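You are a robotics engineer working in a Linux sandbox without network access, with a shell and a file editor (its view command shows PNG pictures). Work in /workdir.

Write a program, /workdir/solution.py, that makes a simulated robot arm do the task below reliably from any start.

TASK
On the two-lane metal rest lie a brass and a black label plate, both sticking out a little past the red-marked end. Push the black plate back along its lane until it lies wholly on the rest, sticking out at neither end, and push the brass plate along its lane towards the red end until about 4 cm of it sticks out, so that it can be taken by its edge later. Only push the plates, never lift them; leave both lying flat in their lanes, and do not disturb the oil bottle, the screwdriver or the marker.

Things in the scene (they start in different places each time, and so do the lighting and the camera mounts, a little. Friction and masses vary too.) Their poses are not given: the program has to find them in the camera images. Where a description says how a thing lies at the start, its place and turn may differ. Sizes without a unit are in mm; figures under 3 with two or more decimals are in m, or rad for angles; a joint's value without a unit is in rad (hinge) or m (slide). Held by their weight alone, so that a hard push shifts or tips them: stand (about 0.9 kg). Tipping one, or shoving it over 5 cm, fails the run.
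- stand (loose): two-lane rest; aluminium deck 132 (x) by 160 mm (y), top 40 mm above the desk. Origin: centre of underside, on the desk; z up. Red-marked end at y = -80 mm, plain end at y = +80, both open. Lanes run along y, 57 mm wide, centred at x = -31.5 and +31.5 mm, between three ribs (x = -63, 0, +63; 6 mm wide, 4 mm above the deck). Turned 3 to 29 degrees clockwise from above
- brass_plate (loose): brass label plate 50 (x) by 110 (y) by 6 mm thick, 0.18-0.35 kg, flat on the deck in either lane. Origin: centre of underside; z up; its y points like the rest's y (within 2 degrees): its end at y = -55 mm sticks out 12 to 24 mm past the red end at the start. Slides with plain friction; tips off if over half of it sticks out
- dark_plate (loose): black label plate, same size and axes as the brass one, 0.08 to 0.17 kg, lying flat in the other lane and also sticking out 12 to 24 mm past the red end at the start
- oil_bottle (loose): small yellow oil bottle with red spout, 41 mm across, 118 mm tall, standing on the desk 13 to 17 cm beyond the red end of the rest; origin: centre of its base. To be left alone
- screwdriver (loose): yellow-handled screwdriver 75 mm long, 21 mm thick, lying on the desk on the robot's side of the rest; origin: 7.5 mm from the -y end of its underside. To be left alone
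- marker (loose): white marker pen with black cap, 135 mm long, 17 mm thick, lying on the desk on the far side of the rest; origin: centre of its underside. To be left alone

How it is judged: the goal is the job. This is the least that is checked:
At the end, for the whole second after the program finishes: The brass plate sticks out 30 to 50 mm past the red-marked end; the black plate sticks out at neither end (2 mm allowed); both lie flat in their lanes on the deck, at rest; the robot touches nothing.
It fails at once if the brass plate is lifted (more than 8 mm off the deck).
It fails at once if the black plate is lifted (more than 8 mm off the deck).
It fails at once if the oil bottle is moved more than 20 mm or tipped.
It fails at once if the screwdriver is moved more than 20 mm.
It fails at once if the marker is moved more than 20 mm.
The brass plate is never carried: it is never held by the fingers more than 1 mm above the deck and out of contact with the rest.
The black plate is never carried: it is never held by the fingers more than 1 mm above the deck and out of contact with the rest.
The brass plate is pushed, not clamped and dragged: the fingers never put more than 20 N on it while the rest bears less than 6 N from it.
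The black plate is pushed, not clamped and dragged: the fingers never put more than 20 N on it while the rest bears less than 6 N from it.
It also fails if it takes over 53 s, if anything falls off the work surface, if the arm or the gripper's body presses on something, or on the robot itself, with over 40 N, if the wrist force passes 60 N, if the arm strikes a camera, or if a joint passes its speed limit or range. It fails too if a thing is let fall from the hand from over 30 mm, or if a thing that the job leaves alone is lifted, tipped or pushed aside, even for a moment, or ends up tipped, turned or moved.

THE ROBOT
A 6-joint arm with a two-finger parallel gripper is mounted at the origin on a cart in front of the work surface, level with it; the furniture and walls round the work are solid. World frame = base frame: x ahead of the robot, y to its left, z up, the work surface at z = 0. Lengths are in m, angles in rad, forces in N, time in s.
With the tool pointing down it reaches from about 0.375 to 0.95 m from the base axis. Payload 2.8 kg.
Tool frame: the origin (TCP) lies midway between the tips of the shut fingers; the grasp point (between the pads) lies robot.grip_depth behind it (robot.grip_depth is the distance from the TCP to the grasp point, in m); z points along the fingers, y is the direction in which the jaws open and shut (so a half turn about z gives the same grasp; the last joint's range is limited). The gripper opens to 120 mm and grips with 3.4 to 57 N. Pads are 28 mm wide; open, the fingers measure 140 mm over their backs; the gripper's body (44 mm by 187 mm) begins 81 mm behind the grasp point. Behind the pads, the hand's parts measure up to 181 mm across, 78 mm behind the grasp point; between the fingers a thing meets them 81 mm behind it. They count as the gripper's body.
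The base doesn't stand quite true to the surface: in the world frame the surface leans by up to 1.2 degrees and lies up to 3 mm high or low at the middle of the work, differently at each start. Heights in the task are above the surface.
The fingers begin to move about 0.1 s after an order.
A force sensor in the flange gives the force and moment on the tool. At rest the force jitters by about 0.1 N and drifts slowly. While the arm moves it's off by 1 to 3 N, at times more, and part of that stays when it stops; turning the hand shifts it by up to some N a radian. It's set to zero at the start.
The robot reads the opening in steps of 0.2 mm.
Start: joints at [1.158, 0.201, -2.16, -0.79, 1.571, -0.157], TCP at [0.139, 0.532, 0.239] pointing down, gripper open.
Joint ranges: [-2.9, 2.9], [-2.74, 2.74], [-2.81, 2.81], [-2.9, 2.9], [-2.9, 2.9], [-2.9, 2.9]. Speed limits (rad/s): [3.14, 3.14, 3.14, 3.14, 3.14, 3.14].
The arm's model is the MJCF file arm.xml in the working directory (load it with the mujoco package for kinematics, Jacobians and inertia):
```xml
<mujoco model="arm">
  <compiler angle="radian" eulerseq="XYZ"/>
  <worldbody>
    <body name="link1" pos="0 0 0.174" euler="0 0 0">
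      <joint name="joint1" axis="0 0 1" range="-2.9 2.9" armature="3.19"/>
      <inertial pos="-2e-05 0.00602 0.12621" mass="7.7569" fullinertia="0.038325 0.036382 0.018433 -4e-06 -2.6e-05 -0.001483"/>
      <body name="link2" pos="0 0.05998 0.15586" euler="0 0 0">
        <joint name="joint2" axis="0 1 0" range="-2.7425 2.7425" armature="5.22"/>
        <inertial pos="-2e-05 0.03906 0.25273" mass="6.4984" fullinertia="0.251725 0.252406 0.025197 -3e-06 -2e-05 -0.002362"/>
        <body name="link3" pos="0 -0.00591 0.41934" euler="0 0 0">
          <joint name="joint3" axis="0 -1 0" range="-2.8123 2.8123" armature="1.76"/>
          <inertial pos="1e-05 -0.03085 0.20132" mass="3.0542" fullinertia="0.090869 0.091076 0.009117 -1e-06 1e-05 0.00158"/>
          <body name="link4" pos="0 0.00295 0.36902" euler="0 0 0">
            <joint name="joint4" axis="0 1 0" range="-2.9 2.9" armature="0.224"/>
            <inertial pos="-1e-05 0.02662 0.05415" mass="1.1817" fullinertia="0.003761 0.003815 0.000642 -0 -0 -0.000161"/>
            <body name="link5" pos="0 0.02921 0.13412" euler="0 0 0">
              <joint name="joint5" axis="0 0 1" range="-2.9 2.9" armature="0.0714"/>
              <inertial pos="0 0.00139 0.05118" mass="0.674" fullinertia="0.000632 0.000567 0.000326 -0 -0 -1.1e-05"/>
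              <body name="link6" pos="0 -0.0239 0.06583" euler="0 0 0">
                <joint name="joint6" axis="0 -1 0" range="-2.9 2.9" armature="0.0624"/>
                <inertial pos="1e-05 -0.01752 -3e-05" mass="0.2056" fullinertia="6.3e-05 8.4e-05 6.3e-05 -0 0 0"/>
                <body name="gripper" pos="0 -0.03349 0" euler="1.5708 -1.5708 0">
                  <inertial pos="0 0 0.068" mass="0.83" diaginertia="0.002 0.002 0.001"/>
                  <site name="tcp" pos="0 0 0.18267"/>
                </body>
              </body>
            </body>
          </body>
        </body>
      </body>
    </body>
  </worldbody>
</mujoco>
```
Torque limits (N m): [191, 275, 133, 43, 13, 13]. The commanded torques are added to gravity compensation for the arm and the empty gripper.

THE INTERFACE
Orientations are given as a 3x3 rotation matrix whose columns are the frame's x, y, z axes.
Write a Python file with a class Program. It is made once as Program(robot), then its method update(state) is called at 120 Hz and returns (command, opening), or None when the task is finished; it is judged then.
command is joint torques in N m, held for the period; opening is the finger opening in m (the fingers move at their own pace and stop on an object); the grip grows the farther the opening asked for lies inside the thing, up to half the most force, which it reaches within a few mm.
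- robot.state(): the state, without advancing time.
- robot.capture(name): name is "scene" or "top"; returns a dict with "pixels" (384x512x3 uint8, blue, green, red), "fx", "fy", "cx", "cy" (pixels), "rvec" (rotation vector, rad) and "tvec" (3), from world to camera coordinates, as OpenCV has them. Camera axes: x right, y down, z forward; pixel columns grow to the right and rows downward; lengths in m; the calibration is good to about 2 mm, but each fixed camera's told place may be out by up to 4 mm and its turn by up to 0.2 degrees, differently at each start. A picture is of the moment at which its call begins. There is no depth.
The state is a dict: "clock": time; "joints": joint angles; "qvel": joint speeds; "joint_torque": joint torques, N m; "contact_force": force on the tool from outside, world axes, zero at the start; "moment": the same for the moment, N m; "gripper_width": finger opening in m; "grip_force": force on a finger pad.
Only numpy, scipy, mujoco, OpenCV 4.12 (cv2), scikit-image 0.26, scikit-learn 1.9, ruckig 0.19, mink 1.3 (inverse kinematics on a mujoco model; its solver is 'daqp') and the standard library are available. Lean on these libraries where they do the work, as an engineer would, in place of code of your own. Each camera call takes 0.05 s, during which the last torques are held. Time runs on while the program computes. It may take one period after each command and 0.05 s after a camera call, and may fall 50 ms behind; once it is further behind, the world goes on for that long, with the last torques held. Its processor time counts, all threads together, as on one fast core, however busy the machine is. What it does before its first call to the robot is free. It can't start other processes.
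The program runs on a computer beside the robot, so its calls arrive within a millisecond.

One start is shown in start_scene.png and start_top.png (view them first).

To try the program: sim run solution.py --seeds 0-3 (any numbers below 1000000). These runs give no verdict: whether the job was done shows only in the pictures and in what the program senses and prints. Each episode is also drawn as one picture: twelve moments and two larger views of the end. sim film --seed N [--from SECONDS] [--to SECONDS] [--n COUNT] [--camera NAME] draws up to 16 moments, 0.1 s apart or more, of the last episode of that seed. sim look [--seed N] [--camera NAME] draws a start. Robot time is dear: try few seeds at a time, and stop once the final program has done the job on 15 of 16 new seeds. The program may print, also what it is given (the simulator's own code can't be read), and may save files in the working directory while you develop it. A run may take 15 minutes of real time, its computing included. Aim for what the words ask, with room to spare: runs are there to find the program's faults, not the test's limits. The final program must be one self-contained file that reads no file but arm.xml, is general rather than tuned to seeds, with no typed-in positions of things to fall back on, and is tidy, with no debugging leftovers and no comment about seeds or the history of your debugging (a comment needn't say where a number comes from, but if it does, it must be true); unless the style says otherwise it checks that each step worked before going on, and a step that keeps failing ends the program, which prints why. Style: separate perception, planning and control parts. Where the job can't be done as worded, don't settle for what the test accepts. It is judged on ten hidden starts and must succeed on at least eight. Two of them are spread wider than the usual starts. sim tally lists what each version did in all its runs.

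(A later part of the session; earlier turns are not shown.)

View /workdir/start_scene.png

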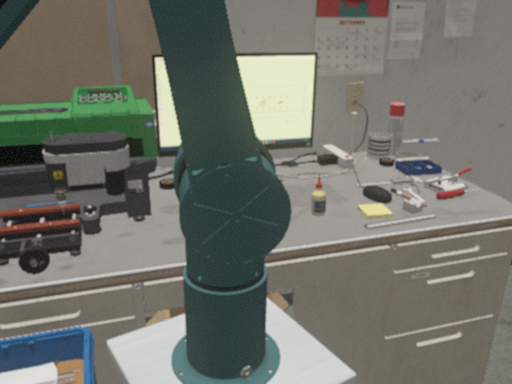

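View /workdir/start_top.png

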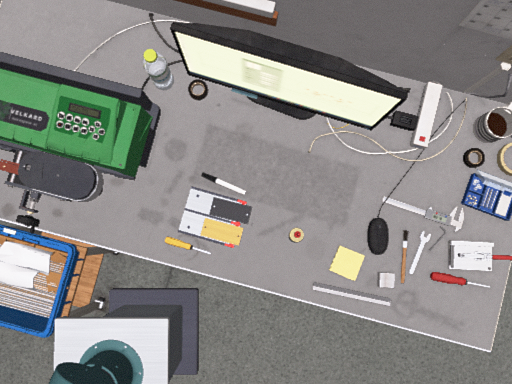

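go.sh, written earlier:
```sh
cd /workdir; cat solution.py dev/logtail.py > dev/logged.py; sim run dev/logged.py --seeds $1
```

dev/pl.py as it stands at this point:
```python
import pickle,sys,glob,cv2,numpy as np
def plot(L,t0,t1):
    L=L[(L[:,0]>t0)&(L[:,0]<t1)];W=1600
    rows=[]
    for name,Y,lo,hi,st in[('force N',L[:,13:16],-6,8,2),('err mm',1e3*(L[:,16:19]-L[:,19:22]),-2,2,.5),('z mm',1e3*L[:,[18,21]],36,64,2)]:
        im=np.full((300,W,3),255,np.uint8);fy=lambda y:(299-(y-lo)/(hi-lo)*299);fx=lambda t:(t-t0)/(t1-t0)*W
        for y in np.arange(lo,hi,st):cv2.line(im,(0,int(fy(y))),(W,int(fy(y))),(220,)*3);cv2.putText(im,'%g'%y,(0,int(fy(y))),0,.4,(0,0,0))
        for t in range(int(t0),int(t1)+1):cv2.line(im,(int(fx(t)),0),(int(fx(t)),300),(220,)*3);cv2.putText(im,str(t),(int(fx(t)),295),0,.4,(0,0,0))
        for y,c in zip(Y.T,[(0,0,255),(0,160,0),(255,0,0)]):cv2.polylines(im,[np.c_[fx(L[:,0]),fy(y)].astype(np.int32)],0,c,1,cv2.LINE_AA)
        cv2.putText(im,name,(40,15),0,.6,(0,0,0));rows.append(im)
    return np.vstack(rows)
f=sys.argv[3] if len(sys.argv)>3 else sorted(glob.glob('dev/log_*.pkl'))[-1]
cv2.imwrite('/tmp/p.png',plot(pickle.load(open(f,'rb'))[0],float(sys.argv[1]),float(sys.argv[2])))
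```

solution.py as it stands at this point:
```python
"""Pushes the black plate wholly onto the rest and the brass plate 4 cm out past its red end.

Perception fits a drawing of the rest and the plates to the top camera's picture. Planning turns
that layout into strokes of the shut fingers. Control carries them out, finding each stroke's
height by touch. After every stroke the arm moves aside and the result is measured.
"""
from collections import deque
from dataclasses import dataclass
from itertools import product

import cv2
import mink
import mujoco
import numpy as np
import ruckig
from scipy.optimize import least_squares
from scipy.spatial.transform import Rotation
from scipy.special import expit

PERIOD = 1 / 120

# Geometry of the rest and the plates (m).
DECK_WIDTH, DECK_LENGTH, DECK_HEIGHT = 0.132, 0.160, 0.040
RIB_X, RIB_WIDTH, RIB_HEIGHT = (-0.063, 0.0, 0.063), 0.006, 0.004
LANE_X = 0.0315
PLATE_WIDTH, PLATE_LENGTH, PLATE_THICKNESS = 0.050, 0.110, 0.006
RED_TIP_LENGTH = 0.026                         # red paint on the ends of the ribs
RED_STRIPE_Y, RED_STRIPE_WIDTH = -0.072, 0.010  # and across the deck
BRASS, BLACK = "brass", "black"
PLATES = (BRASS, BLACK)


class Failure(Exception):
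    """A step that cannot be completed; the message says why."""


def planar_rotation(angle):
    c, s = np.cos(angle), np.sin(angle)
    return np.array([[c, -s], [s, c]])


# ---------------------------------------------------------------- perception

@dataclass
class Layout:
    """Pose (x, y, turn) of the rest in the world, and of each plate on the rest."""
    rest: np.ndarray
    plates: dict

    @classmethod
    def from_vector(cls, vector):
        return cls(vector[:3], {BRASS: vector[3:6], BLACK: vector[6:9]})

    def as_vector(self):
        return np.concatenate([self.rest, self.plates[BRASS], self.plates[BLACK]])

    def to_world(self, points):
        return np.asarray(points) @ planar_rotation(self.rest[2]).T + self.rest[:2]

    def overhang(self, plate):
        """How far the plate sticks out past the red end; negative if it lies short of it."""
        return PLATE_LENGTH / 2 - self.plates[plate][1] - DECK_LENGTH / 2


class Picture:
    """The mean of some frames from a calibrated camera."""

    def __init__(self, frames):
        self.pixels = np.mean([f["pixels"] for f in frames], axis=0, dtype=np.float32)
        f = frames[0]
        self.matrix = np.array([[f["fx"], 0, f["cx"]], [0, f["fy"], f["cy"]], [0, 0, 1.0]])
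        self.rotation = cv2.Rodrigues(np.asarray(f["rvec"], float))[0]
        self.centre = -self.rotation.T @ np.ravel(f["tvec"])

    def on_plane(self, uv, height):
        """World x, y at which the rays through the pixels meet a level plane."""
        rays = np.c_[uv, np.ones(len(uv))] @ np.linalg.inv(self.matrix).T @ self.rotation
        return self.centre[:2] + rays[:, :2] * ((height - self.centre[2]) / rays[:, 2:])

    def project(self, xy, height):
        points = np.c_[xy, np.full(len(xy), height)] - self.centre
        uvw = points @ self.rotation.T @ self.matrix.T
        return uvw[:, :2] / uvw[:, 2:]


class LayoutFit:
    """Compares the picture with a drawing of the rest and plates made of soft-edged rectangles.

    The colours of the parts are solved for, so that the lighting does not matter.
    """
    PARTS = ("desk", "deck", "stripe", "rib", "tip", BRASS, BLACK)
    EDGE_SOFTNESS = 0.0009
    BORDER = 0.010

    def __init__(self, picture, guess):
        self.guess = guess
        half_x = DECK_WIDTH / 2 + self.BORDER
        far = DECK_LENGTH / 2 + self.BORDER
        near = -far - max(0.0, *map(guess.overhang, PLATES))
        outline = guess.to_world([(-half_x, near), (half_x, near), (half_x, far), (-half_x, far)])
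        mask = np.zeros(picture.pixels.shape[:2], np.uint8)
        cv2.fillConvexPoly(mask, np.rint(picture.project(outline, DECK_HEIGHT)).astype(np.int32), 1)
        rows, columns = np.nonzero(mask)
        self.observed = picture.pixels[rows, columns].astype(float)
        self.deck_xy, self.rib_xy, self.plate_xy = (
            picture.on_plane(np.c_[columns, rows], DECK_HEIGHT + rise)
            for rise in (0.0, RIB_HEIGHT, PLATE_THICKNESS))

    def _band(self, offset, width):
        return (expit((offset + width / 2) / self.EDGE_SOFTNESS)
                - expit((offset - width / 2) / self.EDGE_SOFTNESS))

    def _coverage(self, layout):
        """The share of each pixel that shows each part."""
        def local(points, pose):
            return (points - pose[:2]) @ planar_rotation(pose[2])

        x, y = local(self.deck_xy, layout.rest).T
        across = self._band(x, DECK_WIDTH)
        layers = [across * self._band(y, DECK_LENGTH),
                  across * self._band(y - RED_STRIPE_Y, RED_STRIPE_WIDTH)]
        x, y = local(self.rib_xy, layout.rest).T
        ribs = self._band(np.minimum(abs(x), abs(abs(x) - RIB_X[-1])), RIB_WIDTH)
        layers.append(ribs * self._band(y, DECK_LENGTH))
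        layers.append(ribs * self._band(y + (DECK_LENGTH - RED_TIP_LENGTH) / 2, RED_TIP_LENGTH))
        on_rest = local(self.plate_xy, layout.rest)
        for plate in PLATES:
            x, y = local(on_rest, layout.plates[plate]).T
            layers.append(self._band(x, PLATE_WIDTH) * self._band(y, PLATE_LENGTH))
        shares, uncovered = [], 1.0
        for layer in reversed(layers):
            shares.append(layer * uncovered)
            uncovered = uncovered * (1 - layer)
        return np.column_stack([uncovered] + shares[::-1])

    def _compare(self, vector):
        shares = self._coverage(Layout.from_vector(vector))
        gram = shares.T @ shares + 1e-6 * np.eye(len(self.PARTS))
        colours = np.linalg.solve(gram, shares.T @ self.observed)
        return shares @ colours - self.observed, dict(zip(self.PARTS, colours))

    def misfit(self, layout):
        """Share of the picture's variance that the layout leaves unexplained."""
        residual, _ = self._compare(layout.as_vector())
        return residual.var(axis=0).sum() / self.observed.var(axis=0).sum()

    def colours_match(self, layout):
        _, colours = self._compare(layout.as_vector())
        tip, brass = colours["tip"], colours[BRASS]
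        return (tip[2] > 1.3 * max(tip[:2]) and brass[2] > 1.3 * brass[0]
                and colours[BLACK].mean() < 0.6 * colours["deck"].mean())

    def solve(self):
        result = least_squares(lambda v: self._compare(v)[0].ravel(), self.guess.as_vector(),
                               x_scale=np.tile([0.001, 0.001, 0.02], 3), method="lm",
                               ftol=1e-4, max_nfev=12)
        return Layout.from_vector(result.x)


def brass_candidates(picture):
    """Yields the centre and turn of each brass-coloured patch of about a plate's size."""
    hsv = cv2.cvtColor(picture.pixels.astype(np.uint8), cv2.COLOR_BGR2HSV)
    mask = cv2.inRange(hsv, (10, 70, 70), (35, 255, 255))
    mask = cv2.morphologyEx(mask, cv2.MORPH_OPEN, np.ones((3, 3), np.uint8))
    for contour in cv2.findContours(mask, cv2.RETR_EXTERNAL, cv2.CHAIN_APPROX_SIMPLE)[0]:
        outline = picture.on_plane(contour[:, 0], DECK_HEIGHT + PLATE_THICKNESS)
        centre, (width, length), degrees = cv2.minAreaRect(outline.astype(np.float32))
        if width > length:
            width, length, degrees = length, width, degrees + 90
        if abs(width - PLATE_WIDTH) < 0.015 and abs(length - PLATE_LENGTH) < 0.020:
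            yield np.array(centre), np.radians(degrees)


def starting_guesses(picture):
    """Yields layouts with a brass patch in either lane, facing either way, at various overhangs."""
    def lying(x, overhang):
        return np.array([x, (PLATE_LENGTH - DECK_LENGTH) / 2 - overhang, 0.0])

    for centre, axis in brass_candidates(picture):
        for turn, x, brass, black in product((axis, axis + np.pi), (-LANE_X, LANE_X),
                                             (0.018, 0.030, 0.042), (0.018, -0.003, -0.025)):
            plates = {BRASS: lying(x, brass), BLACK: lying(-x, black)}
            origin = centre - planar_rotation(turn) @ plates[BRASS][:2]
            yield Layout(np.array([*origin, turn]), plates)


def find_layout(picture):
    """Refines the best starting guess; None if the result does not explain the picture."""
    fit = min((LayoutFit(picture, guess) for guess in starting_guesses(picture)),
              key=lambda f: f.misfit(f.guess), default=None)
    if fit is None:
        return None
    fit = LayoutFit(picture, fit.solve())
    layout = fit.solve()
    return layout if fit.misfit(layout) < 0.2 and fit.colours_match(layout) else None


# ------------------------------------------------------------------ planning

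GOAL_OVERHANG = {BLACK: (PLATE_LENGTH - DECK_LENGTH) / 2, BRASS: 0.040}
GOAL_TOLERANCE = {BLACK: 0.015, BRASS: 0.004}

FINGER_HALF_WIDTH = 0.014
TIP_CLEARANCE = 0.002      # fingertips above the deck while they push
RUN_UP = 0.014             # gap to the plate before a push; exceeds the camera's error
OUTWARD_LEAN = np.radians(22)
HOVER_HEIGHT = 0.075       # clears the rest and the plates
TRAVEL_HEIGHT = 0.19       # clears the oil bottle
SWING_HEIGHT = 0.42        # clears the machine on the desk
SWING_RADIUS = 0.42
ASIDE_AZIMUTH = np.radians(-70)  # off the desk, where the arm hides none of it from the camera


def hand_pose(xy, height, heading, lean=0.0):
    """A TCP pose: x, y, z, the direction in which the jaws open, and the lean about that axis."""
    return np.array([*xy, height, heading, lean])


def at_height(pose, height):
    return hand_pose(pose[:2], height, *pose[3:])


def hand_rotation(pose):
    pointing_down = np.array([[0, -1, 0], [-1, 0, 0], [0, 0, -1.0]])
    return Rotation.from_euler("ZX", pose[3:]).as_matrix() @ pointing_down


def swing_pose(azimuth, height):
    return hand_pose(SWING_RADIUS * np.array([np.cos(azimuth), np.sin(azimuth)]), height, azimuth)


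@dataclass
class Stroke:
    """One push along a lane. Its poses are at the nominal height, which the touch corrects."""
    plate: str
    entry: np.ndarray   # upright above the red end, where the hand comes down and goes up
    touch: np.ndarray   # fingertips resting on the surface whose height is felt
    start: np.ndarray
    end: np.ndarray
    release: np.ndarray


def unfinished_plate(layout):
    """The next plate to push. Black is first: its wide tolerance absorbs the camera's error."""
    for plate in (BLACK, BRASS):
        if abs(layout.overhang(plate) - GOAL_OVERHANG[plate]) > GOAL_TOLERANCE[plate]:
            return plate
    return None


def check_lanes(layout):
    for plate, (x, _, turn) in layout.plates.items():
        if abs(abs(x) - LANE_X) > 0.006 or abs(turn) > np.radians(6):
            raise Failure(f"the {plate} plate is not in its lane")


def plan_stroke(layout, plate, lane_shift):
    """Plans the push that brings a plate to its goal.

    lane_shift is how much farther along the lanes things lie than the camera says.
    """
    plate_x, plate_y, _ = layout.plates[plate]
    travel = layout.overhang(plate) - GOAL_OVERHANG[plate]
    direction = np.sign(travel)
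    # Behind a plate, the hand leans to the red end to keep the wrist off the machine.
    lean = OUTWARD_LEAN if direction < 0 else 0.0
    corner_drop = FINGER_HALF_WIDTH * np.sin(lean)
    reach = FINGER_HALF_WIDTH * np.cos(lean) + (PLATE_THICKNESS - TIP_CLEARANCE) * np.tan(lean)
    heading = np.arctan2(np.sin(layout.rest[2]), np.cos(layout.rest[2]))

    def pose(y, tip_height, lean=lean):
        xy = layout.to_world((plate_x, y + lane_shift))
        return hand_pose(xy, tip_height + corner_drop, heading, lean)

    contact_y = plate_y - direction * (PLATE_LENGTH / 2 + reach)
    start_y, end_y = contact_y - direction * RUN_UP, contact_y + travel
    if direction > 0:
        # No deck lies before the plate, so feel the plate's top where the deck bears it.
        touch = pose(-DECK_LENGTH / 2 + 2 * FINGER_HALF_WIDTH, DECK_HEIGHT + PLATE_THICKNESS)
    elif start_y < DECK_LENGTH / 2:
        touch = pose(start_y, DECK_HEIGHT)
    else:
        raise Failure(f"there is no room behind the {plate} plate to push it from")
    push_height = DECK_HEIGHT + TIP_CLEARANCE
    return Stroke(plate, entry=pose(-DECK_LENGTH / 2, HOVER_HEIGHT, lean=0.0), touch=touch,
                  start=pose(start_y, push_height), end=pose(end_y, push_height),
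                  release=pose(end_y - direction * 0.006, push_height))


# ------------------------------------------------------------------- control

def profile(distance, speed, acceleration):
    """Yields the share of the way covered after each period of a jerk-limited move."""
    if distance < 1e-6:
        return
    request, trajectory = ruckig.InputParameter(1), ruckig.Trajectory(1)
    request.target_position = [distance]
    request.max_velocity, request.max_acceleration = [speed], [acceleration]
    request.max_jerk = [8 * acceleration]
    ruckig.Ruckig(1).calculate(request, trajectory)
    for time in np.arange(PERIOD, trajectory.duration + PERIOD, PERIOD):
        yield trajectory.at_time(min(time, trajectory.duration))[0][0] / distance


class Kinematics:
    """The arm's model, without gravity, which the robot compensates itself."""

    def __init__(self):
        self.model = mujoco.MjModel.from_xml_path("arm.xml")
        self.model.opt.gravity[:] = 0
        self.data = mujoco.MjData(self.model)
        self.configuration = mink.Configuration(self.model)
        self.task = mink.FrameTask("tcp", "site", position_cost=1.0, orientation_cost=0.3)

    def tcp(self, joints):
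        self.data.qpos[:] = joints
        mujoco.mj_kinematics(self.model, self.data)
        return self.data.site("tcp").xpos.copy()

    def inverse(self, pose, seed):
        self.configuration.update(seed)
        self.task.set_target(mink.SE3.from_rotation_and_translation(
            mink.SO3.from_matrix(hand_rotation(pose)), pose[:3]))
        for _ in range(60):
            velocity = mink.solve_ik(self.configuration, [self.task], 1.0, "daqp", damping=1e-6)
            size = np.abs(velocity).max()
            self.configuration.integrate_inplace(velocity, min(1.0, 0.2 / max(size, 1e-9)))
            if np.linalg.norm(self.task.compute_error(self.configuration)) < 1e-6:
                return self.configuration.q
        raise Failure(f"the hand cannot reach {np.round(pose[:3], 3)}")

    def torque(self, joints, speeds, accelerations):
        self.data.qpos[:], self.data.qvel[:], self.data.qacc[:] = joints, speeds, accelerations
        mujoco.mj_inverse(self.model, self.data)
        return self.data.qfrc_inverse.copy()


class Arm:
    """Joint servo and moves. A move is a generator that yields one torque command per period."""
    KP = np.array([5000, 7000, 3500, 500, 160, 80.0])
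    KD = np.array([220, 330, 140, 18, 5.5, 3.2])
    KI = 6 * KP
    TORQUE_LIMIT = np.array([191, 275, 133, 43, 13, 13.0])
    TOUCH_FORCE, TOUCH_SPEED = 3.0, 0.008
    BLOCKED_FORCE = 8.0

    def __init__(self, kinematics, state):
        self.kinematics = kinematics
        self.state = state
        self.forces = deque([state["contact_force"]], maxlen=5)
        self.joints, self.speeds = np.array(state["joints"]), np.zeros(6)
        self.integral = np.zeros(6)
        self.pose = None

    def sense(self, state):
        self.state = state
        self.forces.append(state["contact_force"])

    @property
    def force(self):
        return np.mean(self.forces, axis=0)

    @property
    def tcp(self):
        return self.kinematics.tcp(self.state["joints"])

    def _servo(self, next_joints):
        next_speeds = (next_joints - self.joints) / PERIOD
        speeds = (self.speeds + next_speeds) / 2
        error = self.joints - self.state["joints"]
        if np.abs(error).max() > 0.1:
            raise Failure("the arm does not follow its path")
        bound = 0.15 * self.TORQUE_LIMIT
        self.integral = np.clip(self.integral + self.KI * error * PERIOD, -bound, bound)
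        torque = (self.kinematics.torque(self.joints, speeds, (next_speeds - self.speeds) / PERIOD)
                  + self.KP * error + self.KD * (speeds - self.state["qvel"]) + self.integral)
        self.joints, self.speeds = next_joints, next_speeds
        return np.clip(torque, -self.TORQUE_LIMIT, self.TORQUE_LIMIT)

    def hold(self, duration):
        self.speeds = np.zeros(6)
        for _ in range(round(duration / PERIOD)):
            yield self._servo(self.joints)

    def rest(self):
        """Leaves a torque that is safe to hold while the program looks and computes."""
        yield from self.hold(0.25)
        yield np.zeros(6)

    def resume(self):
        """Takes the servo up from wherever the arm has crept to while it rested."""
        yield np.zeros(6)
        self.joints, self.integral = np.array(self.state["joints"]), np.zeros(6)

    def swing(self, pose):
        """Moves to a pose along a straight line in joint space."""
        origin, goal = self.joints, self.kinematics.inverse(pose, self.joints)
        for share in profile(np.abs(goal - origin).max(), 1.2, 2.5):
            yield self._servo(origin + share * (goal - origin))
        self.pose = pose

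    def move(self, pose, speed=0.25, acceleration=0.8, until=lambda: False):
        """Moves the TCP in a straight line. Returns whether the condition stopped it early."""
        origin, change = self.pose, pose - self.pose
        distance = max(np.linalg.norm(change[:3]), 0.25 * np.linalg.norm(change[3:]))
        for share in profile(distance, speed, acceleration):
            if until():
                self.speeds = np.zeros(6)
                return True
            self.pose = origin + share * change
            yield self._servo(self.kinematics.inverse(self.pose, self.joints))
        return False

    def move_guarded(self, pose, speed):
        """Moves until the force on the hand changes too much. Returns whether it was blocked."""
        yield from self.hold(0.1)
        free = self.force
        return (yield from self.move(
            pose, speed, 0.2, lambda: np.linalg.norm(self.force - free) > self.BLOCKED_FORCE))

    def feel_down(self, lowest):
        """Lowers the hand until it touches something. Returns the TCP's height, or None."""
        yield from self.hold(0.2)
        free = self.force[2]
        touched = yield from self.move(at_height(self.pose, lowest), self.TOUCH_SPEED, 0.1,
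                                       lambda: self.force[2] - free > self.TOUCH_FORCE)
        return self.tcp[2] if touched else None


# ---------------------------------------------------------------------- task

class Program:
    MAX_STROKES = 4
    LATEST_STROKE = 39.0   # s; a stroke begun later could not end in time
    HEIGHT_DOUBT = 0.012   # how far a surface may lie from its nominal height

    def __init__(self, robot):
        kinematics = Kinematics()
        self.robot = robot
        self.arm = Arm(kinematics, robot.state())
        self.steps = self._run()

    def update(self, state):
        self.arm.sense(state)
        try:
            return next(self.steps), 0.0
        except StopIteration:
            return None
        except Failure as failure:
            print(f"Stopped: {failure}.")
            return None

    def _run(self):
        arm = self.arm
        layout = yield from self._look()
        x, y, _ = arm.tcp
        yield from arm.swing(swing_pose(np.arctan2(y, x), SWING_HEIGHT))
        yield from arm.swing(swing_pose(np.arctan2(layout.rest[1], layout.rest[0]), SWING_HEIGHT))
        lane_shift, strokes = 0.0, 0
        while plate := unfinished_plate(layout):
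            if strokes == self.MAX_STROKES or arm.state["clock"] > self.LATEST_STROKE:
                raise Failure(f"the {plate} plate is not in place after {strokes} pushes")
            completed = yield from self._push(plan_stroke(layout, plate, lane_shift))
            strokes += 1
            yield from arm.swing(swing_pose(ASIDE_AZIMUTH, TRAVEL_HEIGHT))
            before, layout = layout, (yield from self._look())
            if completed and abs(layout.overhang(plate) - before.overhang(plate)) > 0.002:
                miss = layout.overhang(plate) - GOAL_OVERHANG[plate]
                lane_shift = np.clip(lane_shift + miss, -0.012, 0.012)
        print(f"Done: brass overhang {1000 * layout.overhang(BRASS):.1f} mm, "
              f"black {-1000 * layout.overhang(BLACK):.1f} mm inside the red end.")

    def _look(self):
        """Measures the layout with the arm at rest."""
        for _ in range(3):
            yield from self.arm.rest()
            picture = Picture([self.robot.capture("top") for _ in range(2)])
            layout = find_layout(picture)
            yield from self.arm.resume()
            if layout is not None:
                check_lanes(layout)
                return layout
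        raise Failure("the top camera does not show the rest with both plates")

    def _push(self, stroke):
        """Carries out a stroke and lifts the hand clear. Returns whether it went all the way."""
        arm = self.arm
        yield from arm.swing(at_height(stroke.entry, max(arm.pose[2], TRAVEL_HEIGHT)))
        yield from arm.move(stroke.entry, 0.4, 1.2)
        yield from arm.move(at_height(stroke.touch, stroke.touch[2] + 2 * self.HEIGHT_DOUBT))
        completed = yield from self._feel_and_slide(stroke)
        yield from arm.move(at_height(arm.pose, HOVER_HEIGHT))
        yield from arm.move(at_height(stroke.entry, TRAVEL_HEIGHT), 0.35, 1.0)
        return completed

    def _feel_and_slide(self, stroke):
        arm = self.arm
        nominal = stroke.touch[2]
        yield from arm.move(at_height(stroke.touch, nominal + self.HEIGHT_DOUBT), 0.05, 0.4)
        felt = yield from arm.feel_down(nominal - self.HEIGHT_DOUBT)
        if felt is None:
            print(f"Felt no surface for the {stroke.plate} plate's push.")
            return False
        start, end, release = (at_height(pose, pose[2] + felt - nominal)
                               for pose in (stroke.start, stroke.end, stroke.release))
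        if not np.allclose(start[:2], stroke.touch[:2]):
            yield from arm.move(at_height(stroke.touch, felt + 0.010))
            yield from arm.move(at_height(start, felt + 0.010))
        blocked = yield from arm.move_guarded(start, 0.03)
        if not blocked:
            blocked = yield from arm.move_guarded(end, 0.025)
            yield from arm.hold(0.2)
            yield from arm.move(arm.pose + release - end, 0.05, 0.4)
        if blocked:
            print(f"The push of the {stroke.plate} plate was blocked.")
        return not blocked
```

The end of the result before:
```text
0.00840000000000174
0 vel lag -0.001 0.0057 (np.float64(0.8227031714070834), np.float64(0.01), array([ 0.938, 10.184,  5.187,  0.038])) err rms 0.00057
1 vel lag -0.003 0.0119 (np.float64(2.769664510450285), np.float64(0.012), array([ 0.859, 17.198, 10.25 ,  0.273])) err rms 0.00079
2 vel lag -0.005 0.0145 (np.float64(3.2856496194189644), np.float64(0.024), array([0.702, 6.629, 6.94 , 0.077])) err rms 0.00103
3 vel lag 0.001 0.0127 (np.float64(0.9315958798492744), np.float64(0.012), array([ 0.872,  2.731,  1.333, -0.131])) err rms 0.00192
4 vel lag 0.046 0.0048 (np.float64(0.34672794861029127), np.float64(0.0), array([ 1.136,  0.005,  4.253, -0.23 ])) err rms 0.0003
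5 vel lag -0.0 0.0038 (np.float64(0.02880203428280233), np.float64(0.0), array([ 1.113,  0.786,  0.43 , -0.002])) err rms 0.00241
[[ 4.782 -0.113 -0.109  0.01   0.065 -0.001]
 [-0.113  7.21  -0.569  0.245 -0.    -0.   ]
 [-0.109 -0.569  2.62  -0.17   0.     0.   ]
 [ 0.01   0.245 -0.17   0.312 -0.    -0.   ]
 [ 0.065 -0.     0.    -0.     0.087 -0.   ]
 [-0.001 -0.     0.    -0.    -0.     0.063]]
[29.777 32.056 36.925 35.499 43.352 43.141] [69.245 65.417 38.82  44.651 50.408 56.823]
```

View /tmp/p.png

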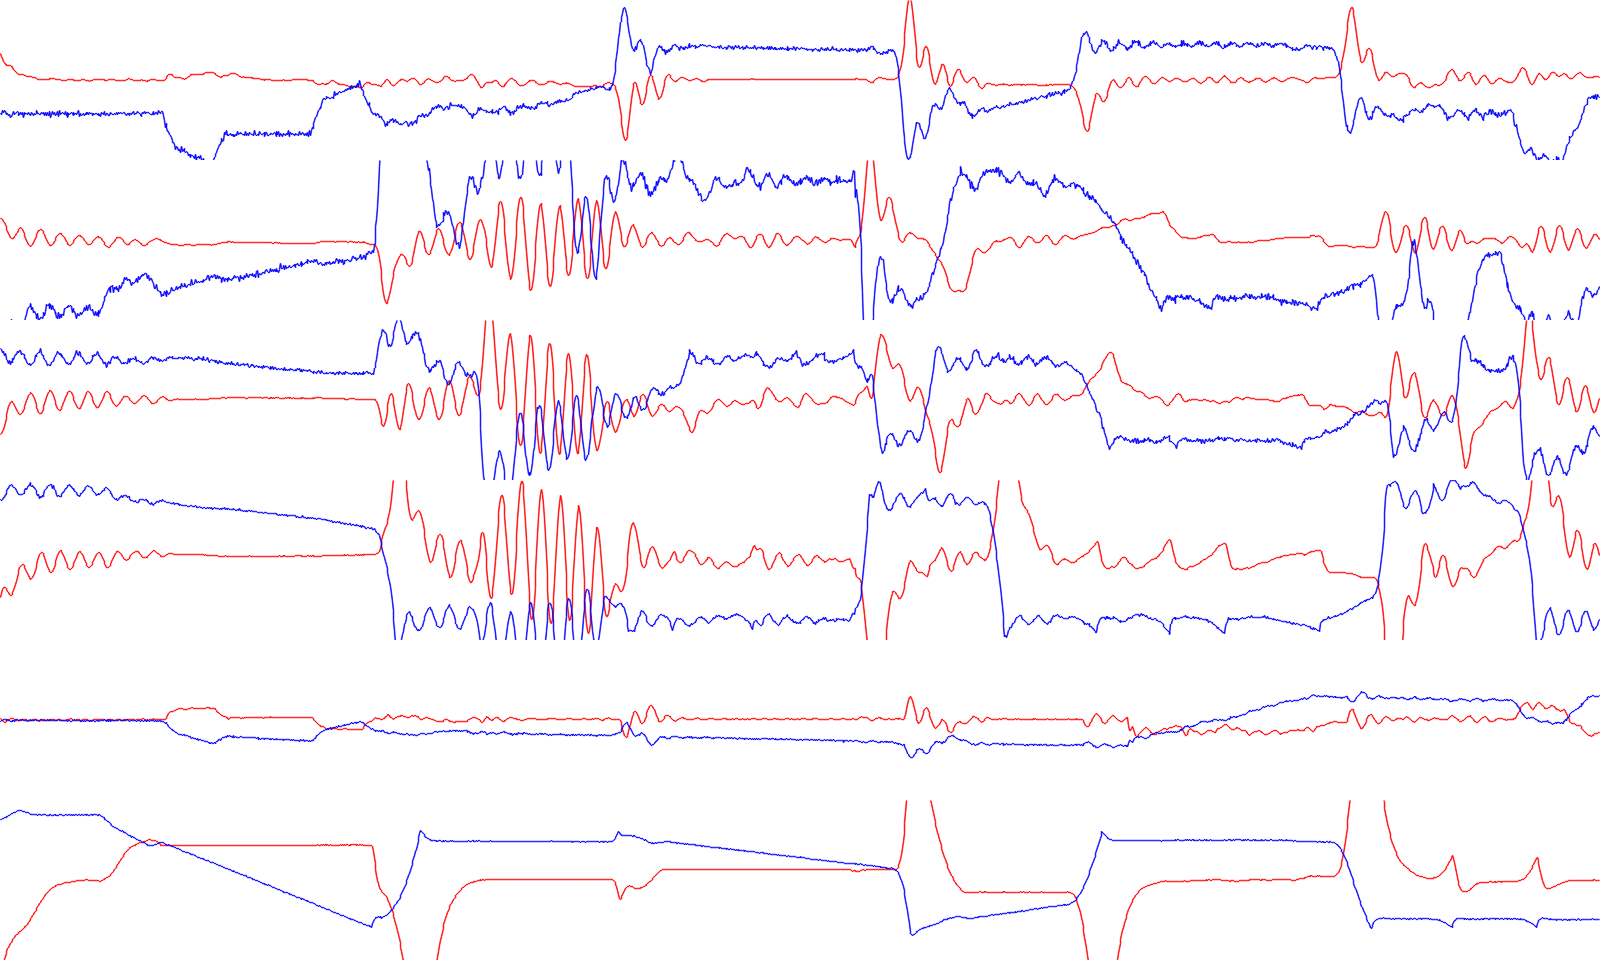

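```bash
cd /workdir; cat >> dev/id.py <<'E'
w=(t>5.4)&(t<7.4);rows=[]
for j in range(4):
    im=np.full((240,W,3),255,np.uint8);vd=np.gradient(L[:,7+j],PERIOD)
    for y,c in[((v[:,j]-vd)*600,(0,0,255)),((qv[:,j]-vd)*600,(0,160,0)),((u[:,j]-tau[:,j]*0)/[.3,.4,.2,.05][j],(255,0,0))]:
        cv2.polylines(im,[np.c_[(t[w]-5.4)/2*W,120-y[w]].astype(np.int32)],0,c,1,cv2.LINE_AA)
    rows.append(im)
cv2.imwrite('/tmp/p.png',np.vstack(rows))
# link-side flex test: (qvel - dq/dt) against d/dt of the inertial torque
MM=np.array([K.torque(a_,b_,c_)-K.model.dof_armature*c_ for a_,b_,c_ in zip(q,v,a)])
for j in range(4):
    x=G(np.gradient(MM[:,j],PERIOD),1.5);y=G(qv[:,j]-v[:,j],1.5);print(j,np.corrcoef(x,y)[0,1],(x@x)/(x@y))
E
python dev/id.py | tail -4
```

View /tmp/p.png

```text
0 0.9328582603488081 3745.199137397317
1 0.9330249686551898 5078.204371001705
2 0.9580876881671171 2518.2772213375956
3 0.9756565793182065 859.9502801076419
```

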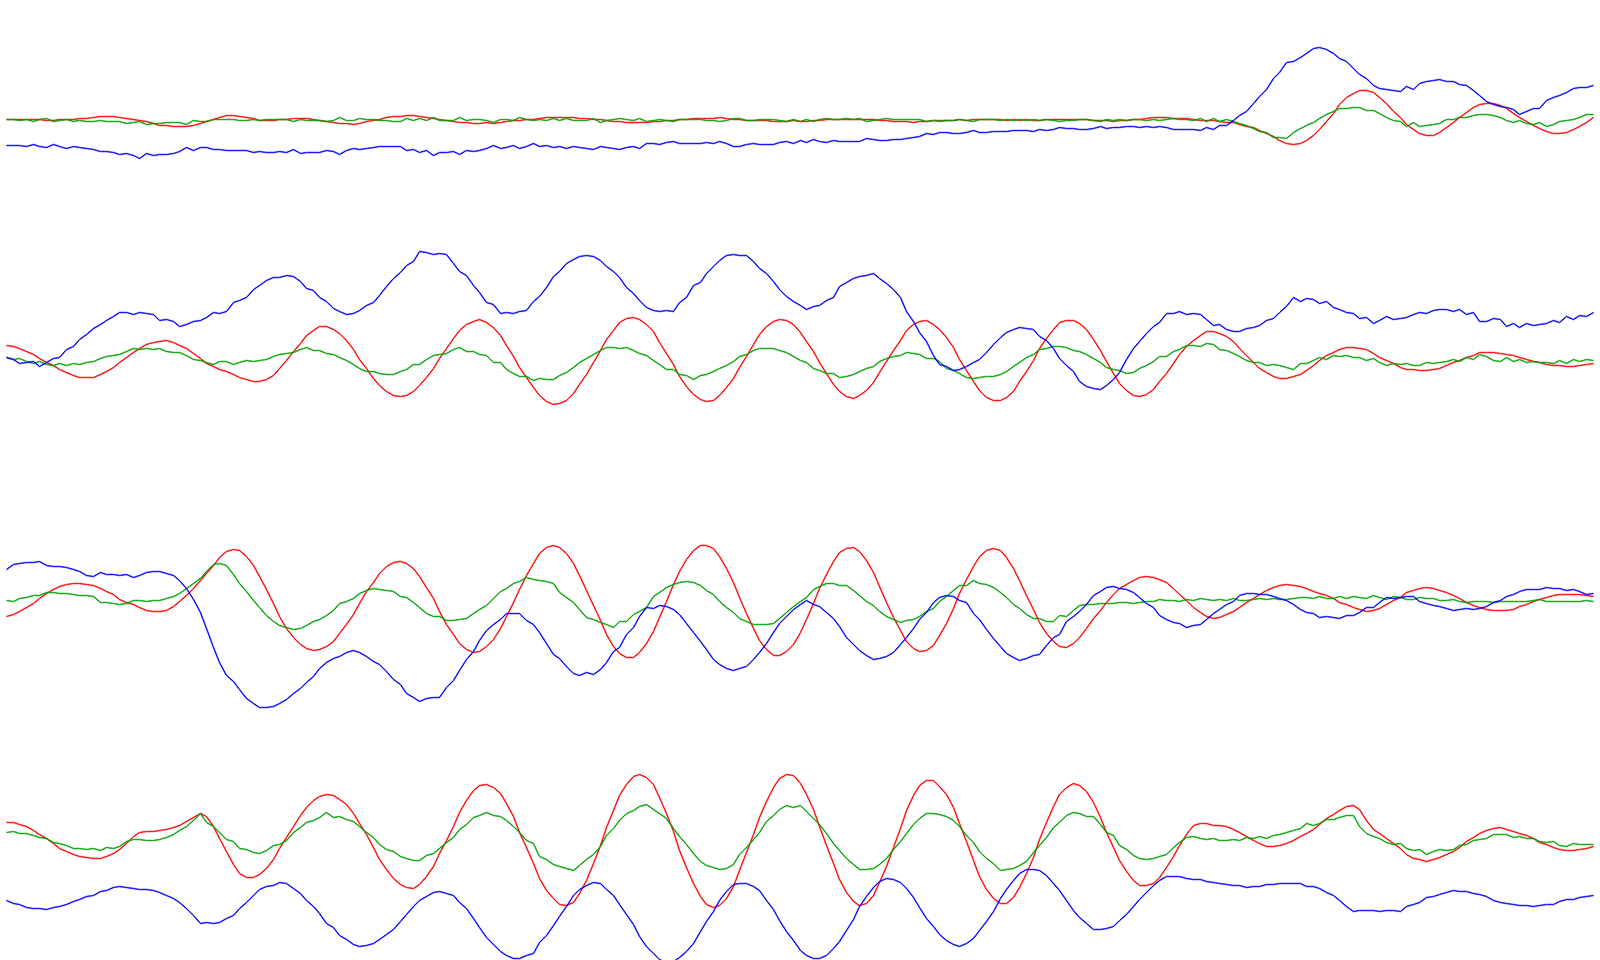

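```bash
cd /workdir; cat > dev/tune.py <<'E'
import sys;sys.path.insert(0,'.')
from solution import *
from scipy.linalg import expm
from scipy.optimize import minimize
np.set_printoptions(precision=3,suppress=True,linewidth=150)
Kn=Kinematics();B=Kn.model.dof_armature.copy()[:4];K0=np.array([3500,4700,2400,840.])
plants=[];I=np.eye(4);Z=0*I
for xy,z,ks,dl in[((.4,-.2),.04,1.25,1),((.62,-.35),.04,.8,2),((.42,0),.42,1,2),((.5,-.3),.04,1.25,2),((.62,-.35),.04,1,1)]:
    q=Kn.inverse(hand_pose(xy,z,-.2),np.array([-.5,.5,-2,-1,1.57,1]));Kn.data.qpos[:]=q;mujoco.mj_forward(Kn.model,Kn.data);M=np.zeros((6,6));mujoco.mj_fullM(Kn.model,Kn.data,M)
    Mi=np.linalg.inv(M[:4,:4]-np.diag(B));Bi=np.diag(1/B);K=np.diag(K0*ks);D=K*.001;V=np.diag([5,8,4,1.])
    A=np.block([[Z,Z,I,Z,Z],[Z,Z,Z,I,Z],[-Mi@K,Mi@K,-Mi@D,Mi@D,Z],[Bi@K,-Bi@K,Bi@D,-Bi@(D+V),Bi],[Z]*5])
    E=expm(A*PERIOD);plants.append((E[:16,:16],E[:16,16:],dl))
def cl(p,kp,kd,kl,ki):
    F,G,dl=p;A=np.zeros((28,28));A[:16,:16]=F # +prev q, integ, prev u
    U=np.zeros((4,28));U[:,:4]=-np.diag(kp+kl/PERIOD);U[:,16:20]=np.diag(kl/PERIOD);U[:,12:16]=-np.diag(kd);U[:,20:24]=I
    f=.5*dl
    A[:16]+=G@U*(1-f);A[:16,24:]+=G*f;A[16:20,:4]=I;A[20:24,20:24]=I;A[20:24,:4]=-np.diag(ki)*PERIOD;A[24:]=U
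    return A,np.r_[G,np.zeros((12,4))]
def ev(kp,kd,kl,ki):
    zs=[];c=0
    for p in plants:
        A,G=cl(p,kp,kd,kl,ki);s=np.log(np.linalg.eigvals(A)+1e-9j)/PERIOD;zs.append((-s.real)[abs(s.imag)>10].min())
    return np.array(zs)
print(ev(Arm.KP[:4],Arm.KD[:4],np.zeros(4),Arm.KI[:4]))
for r in(.4,.6,.8,1,1.3):
    kp=K0*r
    f=lambda x:-ev(kp,x[:4]*B*30,x[4:]*B*30,5*kp).min()+.3*np.sum(x**2)
    o=minimize(f,np.r_[np.ones(4),np.zeros(4)+.3],method='Nelder-Mead',options=dict(maxfev=1500))
    x=o.x;print(r,kp,x[:4]*B*30,x[4:]*B*30,ev(kp,x[:4]*B*30,x[4:]*B*30,5*kp))
E
OMP_NUM_THREADS=1 python dev/tune.py
```

```text
[ 1.787 -5.411 -3.707 -1.617 -3.321]
0.4 [1400. 1880.  960.  336.] [107.978 157.188  67.455   5.833] [ 1.372 36.263 -2.28   4.888] [ 8.909  8.988  8.909 11.984  8.909]
0.6 [2100. 2820. 1440.  504.] [ 69.863 105.028  49.221   8.363] [25.874 34.922 17.399  3.182] [4.926 4.926 5.554 7.143 4.998]
0.8 [2800. 3760. 1920.  672.] [106.256 154.27   -6.429   9.391] [19.357 24.144 39.945  2.969] [ 2.916 -0.549 -0.156  0.966  0.93 ]
1 [3500. 4700. 2400.  840.] [125.635 216.16   22.099  15.313] [24.344 -1.522 35.645  0.186] [ 3.429 -3.488 -2.229  1.833  0.068]
1.3 [4550. 6110. 3120. 1092.] [ 79.843 125.603  41.596  18.858] [27.167 76.897  7.41  -2.702] [-2.789 -8.494 -8.159 -6.11  -6.288]
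```

```bash
cd /workdir; python - <<'E'
s=open('dev/tune.py').read()
s=s[:s.index('def cl(')]+'''
from scipy.linalg import solve_discrete_lyapunov as ly
FR=np.array([10,17,7,2.7]);LEV=np.array([.3,.5,.4,.3])
def cl(p,kp,kd,kl,ki,km,leak):
    F,G,dl=p;A=np.zeros((32,32));A[:16,:16]=F
    U=np.zeros((4,32));U[:,:4]=-np.diag(kp+kl/PERIOD);U[:,16:20]=np.diag(kl/PERIOD);U[:,12:16]=-np.diag(kd+km*PERIOD);U[:,20:24]=I;U[:,28:]=-np.diag(km)*(1-leak*PERIOD)
    f=.5*dl
    A[:16]+=G@U*(1-f);A[:16,24:28]+=G*f;A[16:20,:4]=I;A[20:24,20:24]=I;A[20:24,:4]=-np.diag(ki)*PERIOD;A[24:28]=U
    A[28:,28:]=I*(1-leak*PERIOD);A[28:,12:16]=I*PERIOD
    return A,np.r_[G,np.zeros((16,4))]
def ev(*g):
    out=[]
    for p in plants:
        A,G=cl(p,*g);s=np.log(np.linalg.eigvals(A)+1e-9j)/PERIOD
        if s.real.max()>=0: out.append((-s.real.max(),10+s.real.max()));continue
        x=np.linalg.solve(np.eye(32)-A,G*FR);P=ly(A,x@x.T)
        out.append(((-s.real)[abs(s.imag)>10].min(),1e3*np.sqrt(PERIOD*np.sum(np.diag(P)[:4]*LEV**2))))
    return np.array(out).T
print(ev(K0*.4,np.array([108,157,67,6.]),np.array([1,36,0,5.]),K0*2,np.zeros(4),5))
def G_(x):return (K0*x[0],x[1:5]*B*30,x[5]*B*30,K0*x[0]*x[6]*5,K0*x[7],abs(x[8])*5)
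for want in(4,6,8):
    def f(x):
        z,e=ev(*G_(x));return e.mean()+.5*np.maximum(want-z,0).max()+.02*np.sum(x[1:5]**2)
    x=np.array([.4,1.1,1,1.2,1,.2,1,.05,1])
    for _ in range(2):x=minimize(f,x,method='Nelder-Mead',options=dict(maxfev=700,adaptive=True)).x
    print(want,G_(x),ev(*G_(x)))
'''
open('dev/tune2.py','w').write(s)
E
OMP_NUM_THREADS=1 python dev/tune2.py
```

```text
[[ 9.229  9.189  9.076 12.293  8.393]
 [ 2.253  2.41   2.313  2.308  2.334]]
4 (array([ 993.694, 1334.389,  681.39 ,  238.486]), array([157.006, 244.205,  80.292,  16.174]), array([30.474, 49.867, 16.813,  2.14 ]), array([25012.877, 33588.72 , 17151.687,  6003.09 ]), array([1844.872, 2477.399, 1265.055,  442.769]), np.float64(0.07438059705668659)) [[6.272 4.174 5.748 6.496 6.315]
 [0.895 1.11  0.973 0.948 0.985]]
6 (array([1903.054, 2555.529, 1304.951,  456.733]), array([ 87.598, 122.476,  78.663,   9.997]), array([22.868, 37.42 , 12.617,  1.606]), array([13866.008, 18620.068,  9508.12 ,  3327.842]), array([197.995, 265.879, 135.768,  47.519]), np.float64(0.012049808965370095)) [[6.062 6.001 6.137 8.395 6.661]
 [1.419 1.838 1.536 1.518 1.564]]
8 (array([1671.948, 2245.187, 1146.479,  401.267]), array([106.274, 135.411,  71.077,   8.875]), array([12.95 , 21.191,  7.145,  0.909]), array([10135.059, 13609.937,  6949.755,  2432.414]), array([207.1  , 278.105, 142.011,  49.704]), np.float64(3.091020671717431)) [[8.04  8.004 8.741 9.91  8.006]
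 [1.716 1.992 1.809 1.797 1.825]]
```

```bash
cd /workdir; python - <<'E'
s=open('dev/tune2.py').read()
s=s[:s.index('def G_')]+'''
for kp,km,ki,lk in[(.28,.5,5,.5),(.25,.5,4,1),(.3,.4,4,1),(.2,.6,4,1),(.25,.5,5,1)]:
    print(kp,km,ki,lk,ev(K0*kp,np.array([150,220,80,14.]),np.array([30,50,17,2.]),K0*ki,K0*km,lk))
'''
exec(s)
s=open('solution.py').read()
a=s.index('    """Joint servo and moves');b=s.index('    TORQUE_LIMIT =')
s=s[:a]+'''    """Joint servo and moves. A move is a generator that yields one torque command per period.

    The joints are elastic, with angles read at the links and speeds at the motors. Most of the
    stiffness and damping therefore acts on the motors' motion, where it does not make the links
    ring, and an integral on the links' angles takes out what error remains.
    """
    LINK_KP = np.array([880, 1180, 600, 210, 80, 40.0])
    LINK_KD = np.array([30, 50, 17, 2, 0, 0.0])
    LINK_KI = np.array([14000, 19000, 9600, 3400, 1000, 500.0])
    MOTOR_KP = np.array([1750, 2350, 1200, 420, 80, 40.0])
    MOTOR_KD = np.array([150, 220, 80, 14, 5, 3.2])
    MOTOR_LAG_DECAY = 1.0  # 1/s
    DRY_FRICTION = np.array([8.5, 14, 6, 2.3, 0.7, 0.65])
    VISCOUS_FRICTION = np.array([5, 9, 5, 1.2, 0.4, 0.4])
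'''+s[b:]
a=s.index('        bound = 0.15');b=s.index('        self.joints, self.speeds = next_joints')
s=s[:a]+'''        link_speeds = (self.state["joints"] - self.last_angles) / PERIOD
        motor_slip = speeds - self.state["qvel"]
        self.motor_lag += (motor_slip - self.MOTOR_LAG_DECAY * self.motor_lag) * PERIOD
        bound = 0.25 * self.TORQUE_LIMIT
        self.integral = np.clip(self.integral + self.LINK_KI * error * PERIOD, -bound, bound)
        torque = (self.kinematics.torque(self.joints, speeds, (next_speeds - self.speeds) / PERIOD)
                  + self.DRY_FRICTION * np.tanh(next_speeds / 0.003)
                  + self.VISCOUS_FRICTION * speeds
                  + self.LINK_KP * error + self.LINK_KD * (self.speeds - link_speeds)
                  + self.MOTOR_KP * self.motor_lag + self.MOTOR_KD * motor_slip + self.integral)
'''+s[b:]
s=s.replace('''        self.joints, self.speeds = np.array(state["joints"]), np.zeros(6)
        self.integral = np.zeros(6)
        self.pose = None

    def sense(self, state):
        self.state = state
''','''        self.last_angles = state["joints"]
        self.pose = None
        self._reset_servo()

    def _reset_servo(self):
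        self.joints, self.speeds = np.array(self.state["joints"]), np.zeros(6)
        self.integral, self.motor_lag = np.zeros(6), np.zeros(6)

    def sense(self, state):
        self.last_angles, self.state = self.state["joints"], state
''').replace('''        yield np.zeros(6)
        self.joints, self.integral = np.array(self.state["joints"]), np.zeros(6)
''','''        for _ in range(2):
            yield np.zeros(6)
        self._reset_servo()
''')
open('solution.py','w').write(s)
E
sed -i "s/L\[:,13:16\],-6/L[:,13:16]-np.median(L[:,13:16],0),-6/" dev/pl.py
sh dev/go.sh 7; python dev/pl.py 4 28
```

View /tmp/p.png

```text
[[ 9.229  9.189  9.076 12.293  8.393]
 [ 2.253  2.41   2.313  2.308  2.334]]
0.28 0.5 5 0.5 [[6.602 5.292 6.853 8.656 6.047]
 [1.054 1.202 1.111 1.096 1.117]]
0.25 0.5 4 1 [[6.463 5.231 6.604 8.918 5.903]
 [1.205 1.315 1.249 1.238 1.254]]
0.3 0.4 4 1 [[6.4   4.907 6.765 9.562 5.676]
 [1.241 1.359 1.287 1.275 1.294]]
0.2 0.6 4 1 [[6.52  5.57  6.392 8.224 6.14 ]
 [1.173 1.278 1.215 1.205 1.219]]
0.25 0.5 5 1 [[6.564 5.507 6.785 8.967 6.068]
 [1.099 1.238 1.152 1.139 1.161]]
seed 7: ran (28.95 s, 0.14 s of it while the program computed)
  peaks (forces smoothed over 0.04 s; joint_speed as a share of its limit): {'wrist_N': 5.22, 'joint_speed': 0.4}
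  printed:
    look 0.0-0.5 [553.0, -208.5, 337.2, 32.4, -44.0, 1.4, -31.8, -39.2, -0.6] over [19.0, 14.2] creep 0.0002
    look 16.6-17.0 [552.8, -209.0, 337.3, 32.3, -43.5, 1.4, -31.9, -0.5, 0.3] over [18.5, -24.5] creep 0.0000
    look 27.2-27.6 [552.8, -209.0, 337.3, 31.6, -65.5, 0.1, -32.0, -0.5, 0.3] over [40.5, -24.5] creep 0.0000
    Done: brass overhang 40.5 mm, black 24.5 mm inside the red end.
    /workdir/dev/log_1799224731166.pkl
seed 7 drawn, picture: /workdir/pics/film_6_7.png
1 run
```

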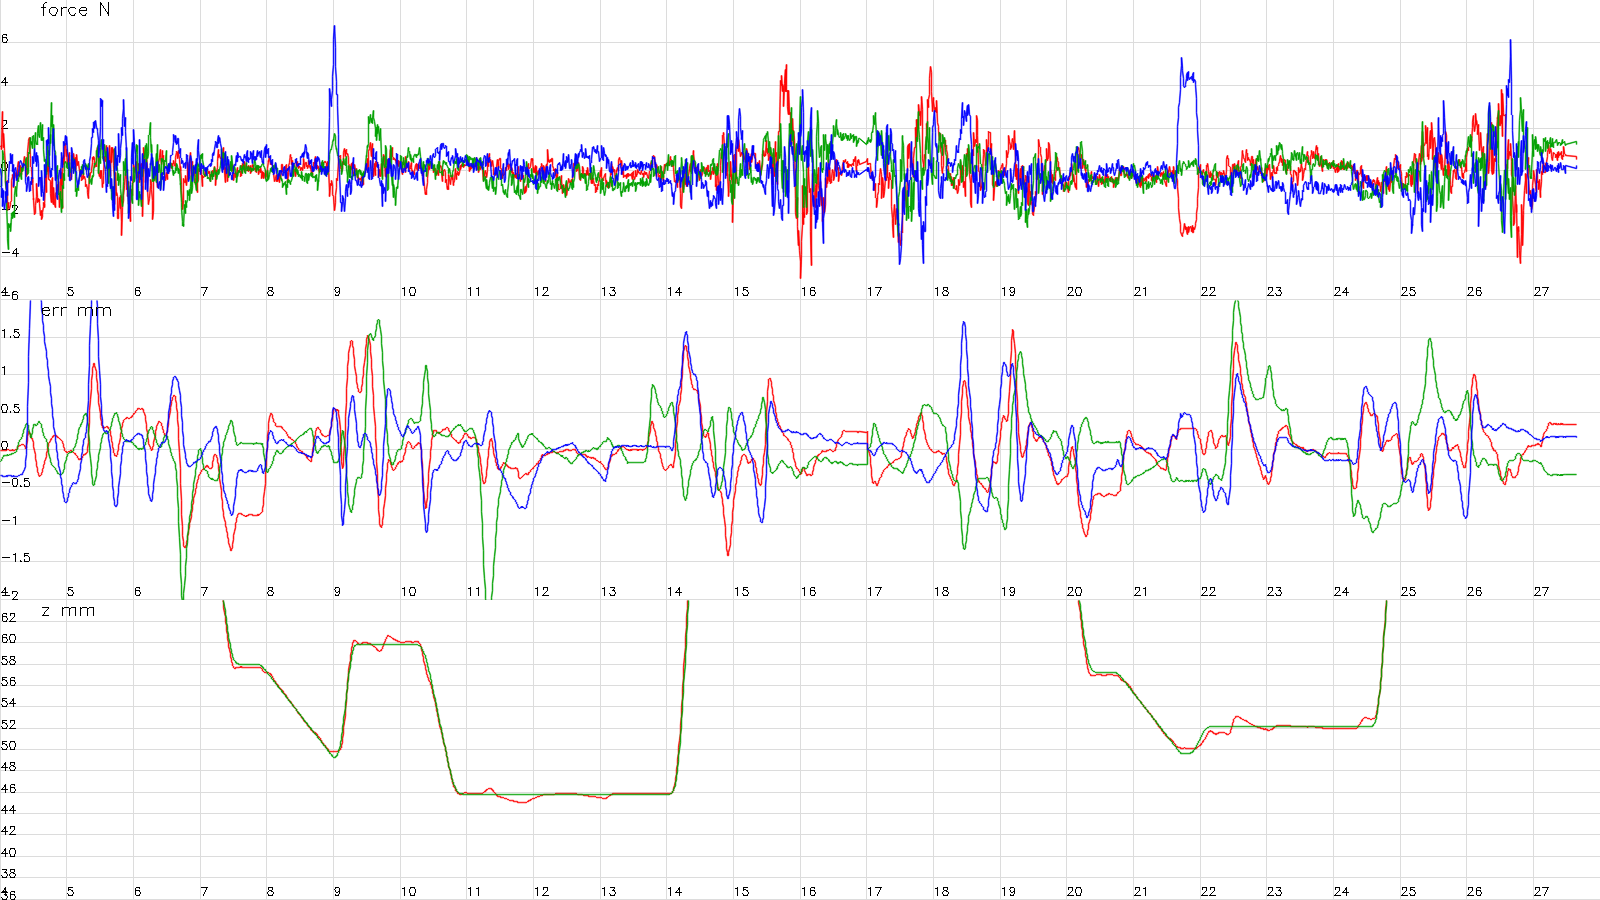

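```bash
cd /workdir; sim film --seed 7 --from 11 --to 24 --n 4 --camera top;  sim film --seed 7 --from 21.5 --to 21.7 --n 1 --camera top; ls -t pics | head -3
```

```text
picture: /workdir/pics/part_0_7.png
picture: /workdir/pics/part_1_7.png
part_1_7.png
part_0_7.png
film_6_7.png
```

View /workdir/pics/part_0_7.png

View /workdir/pics/part_1_7.png

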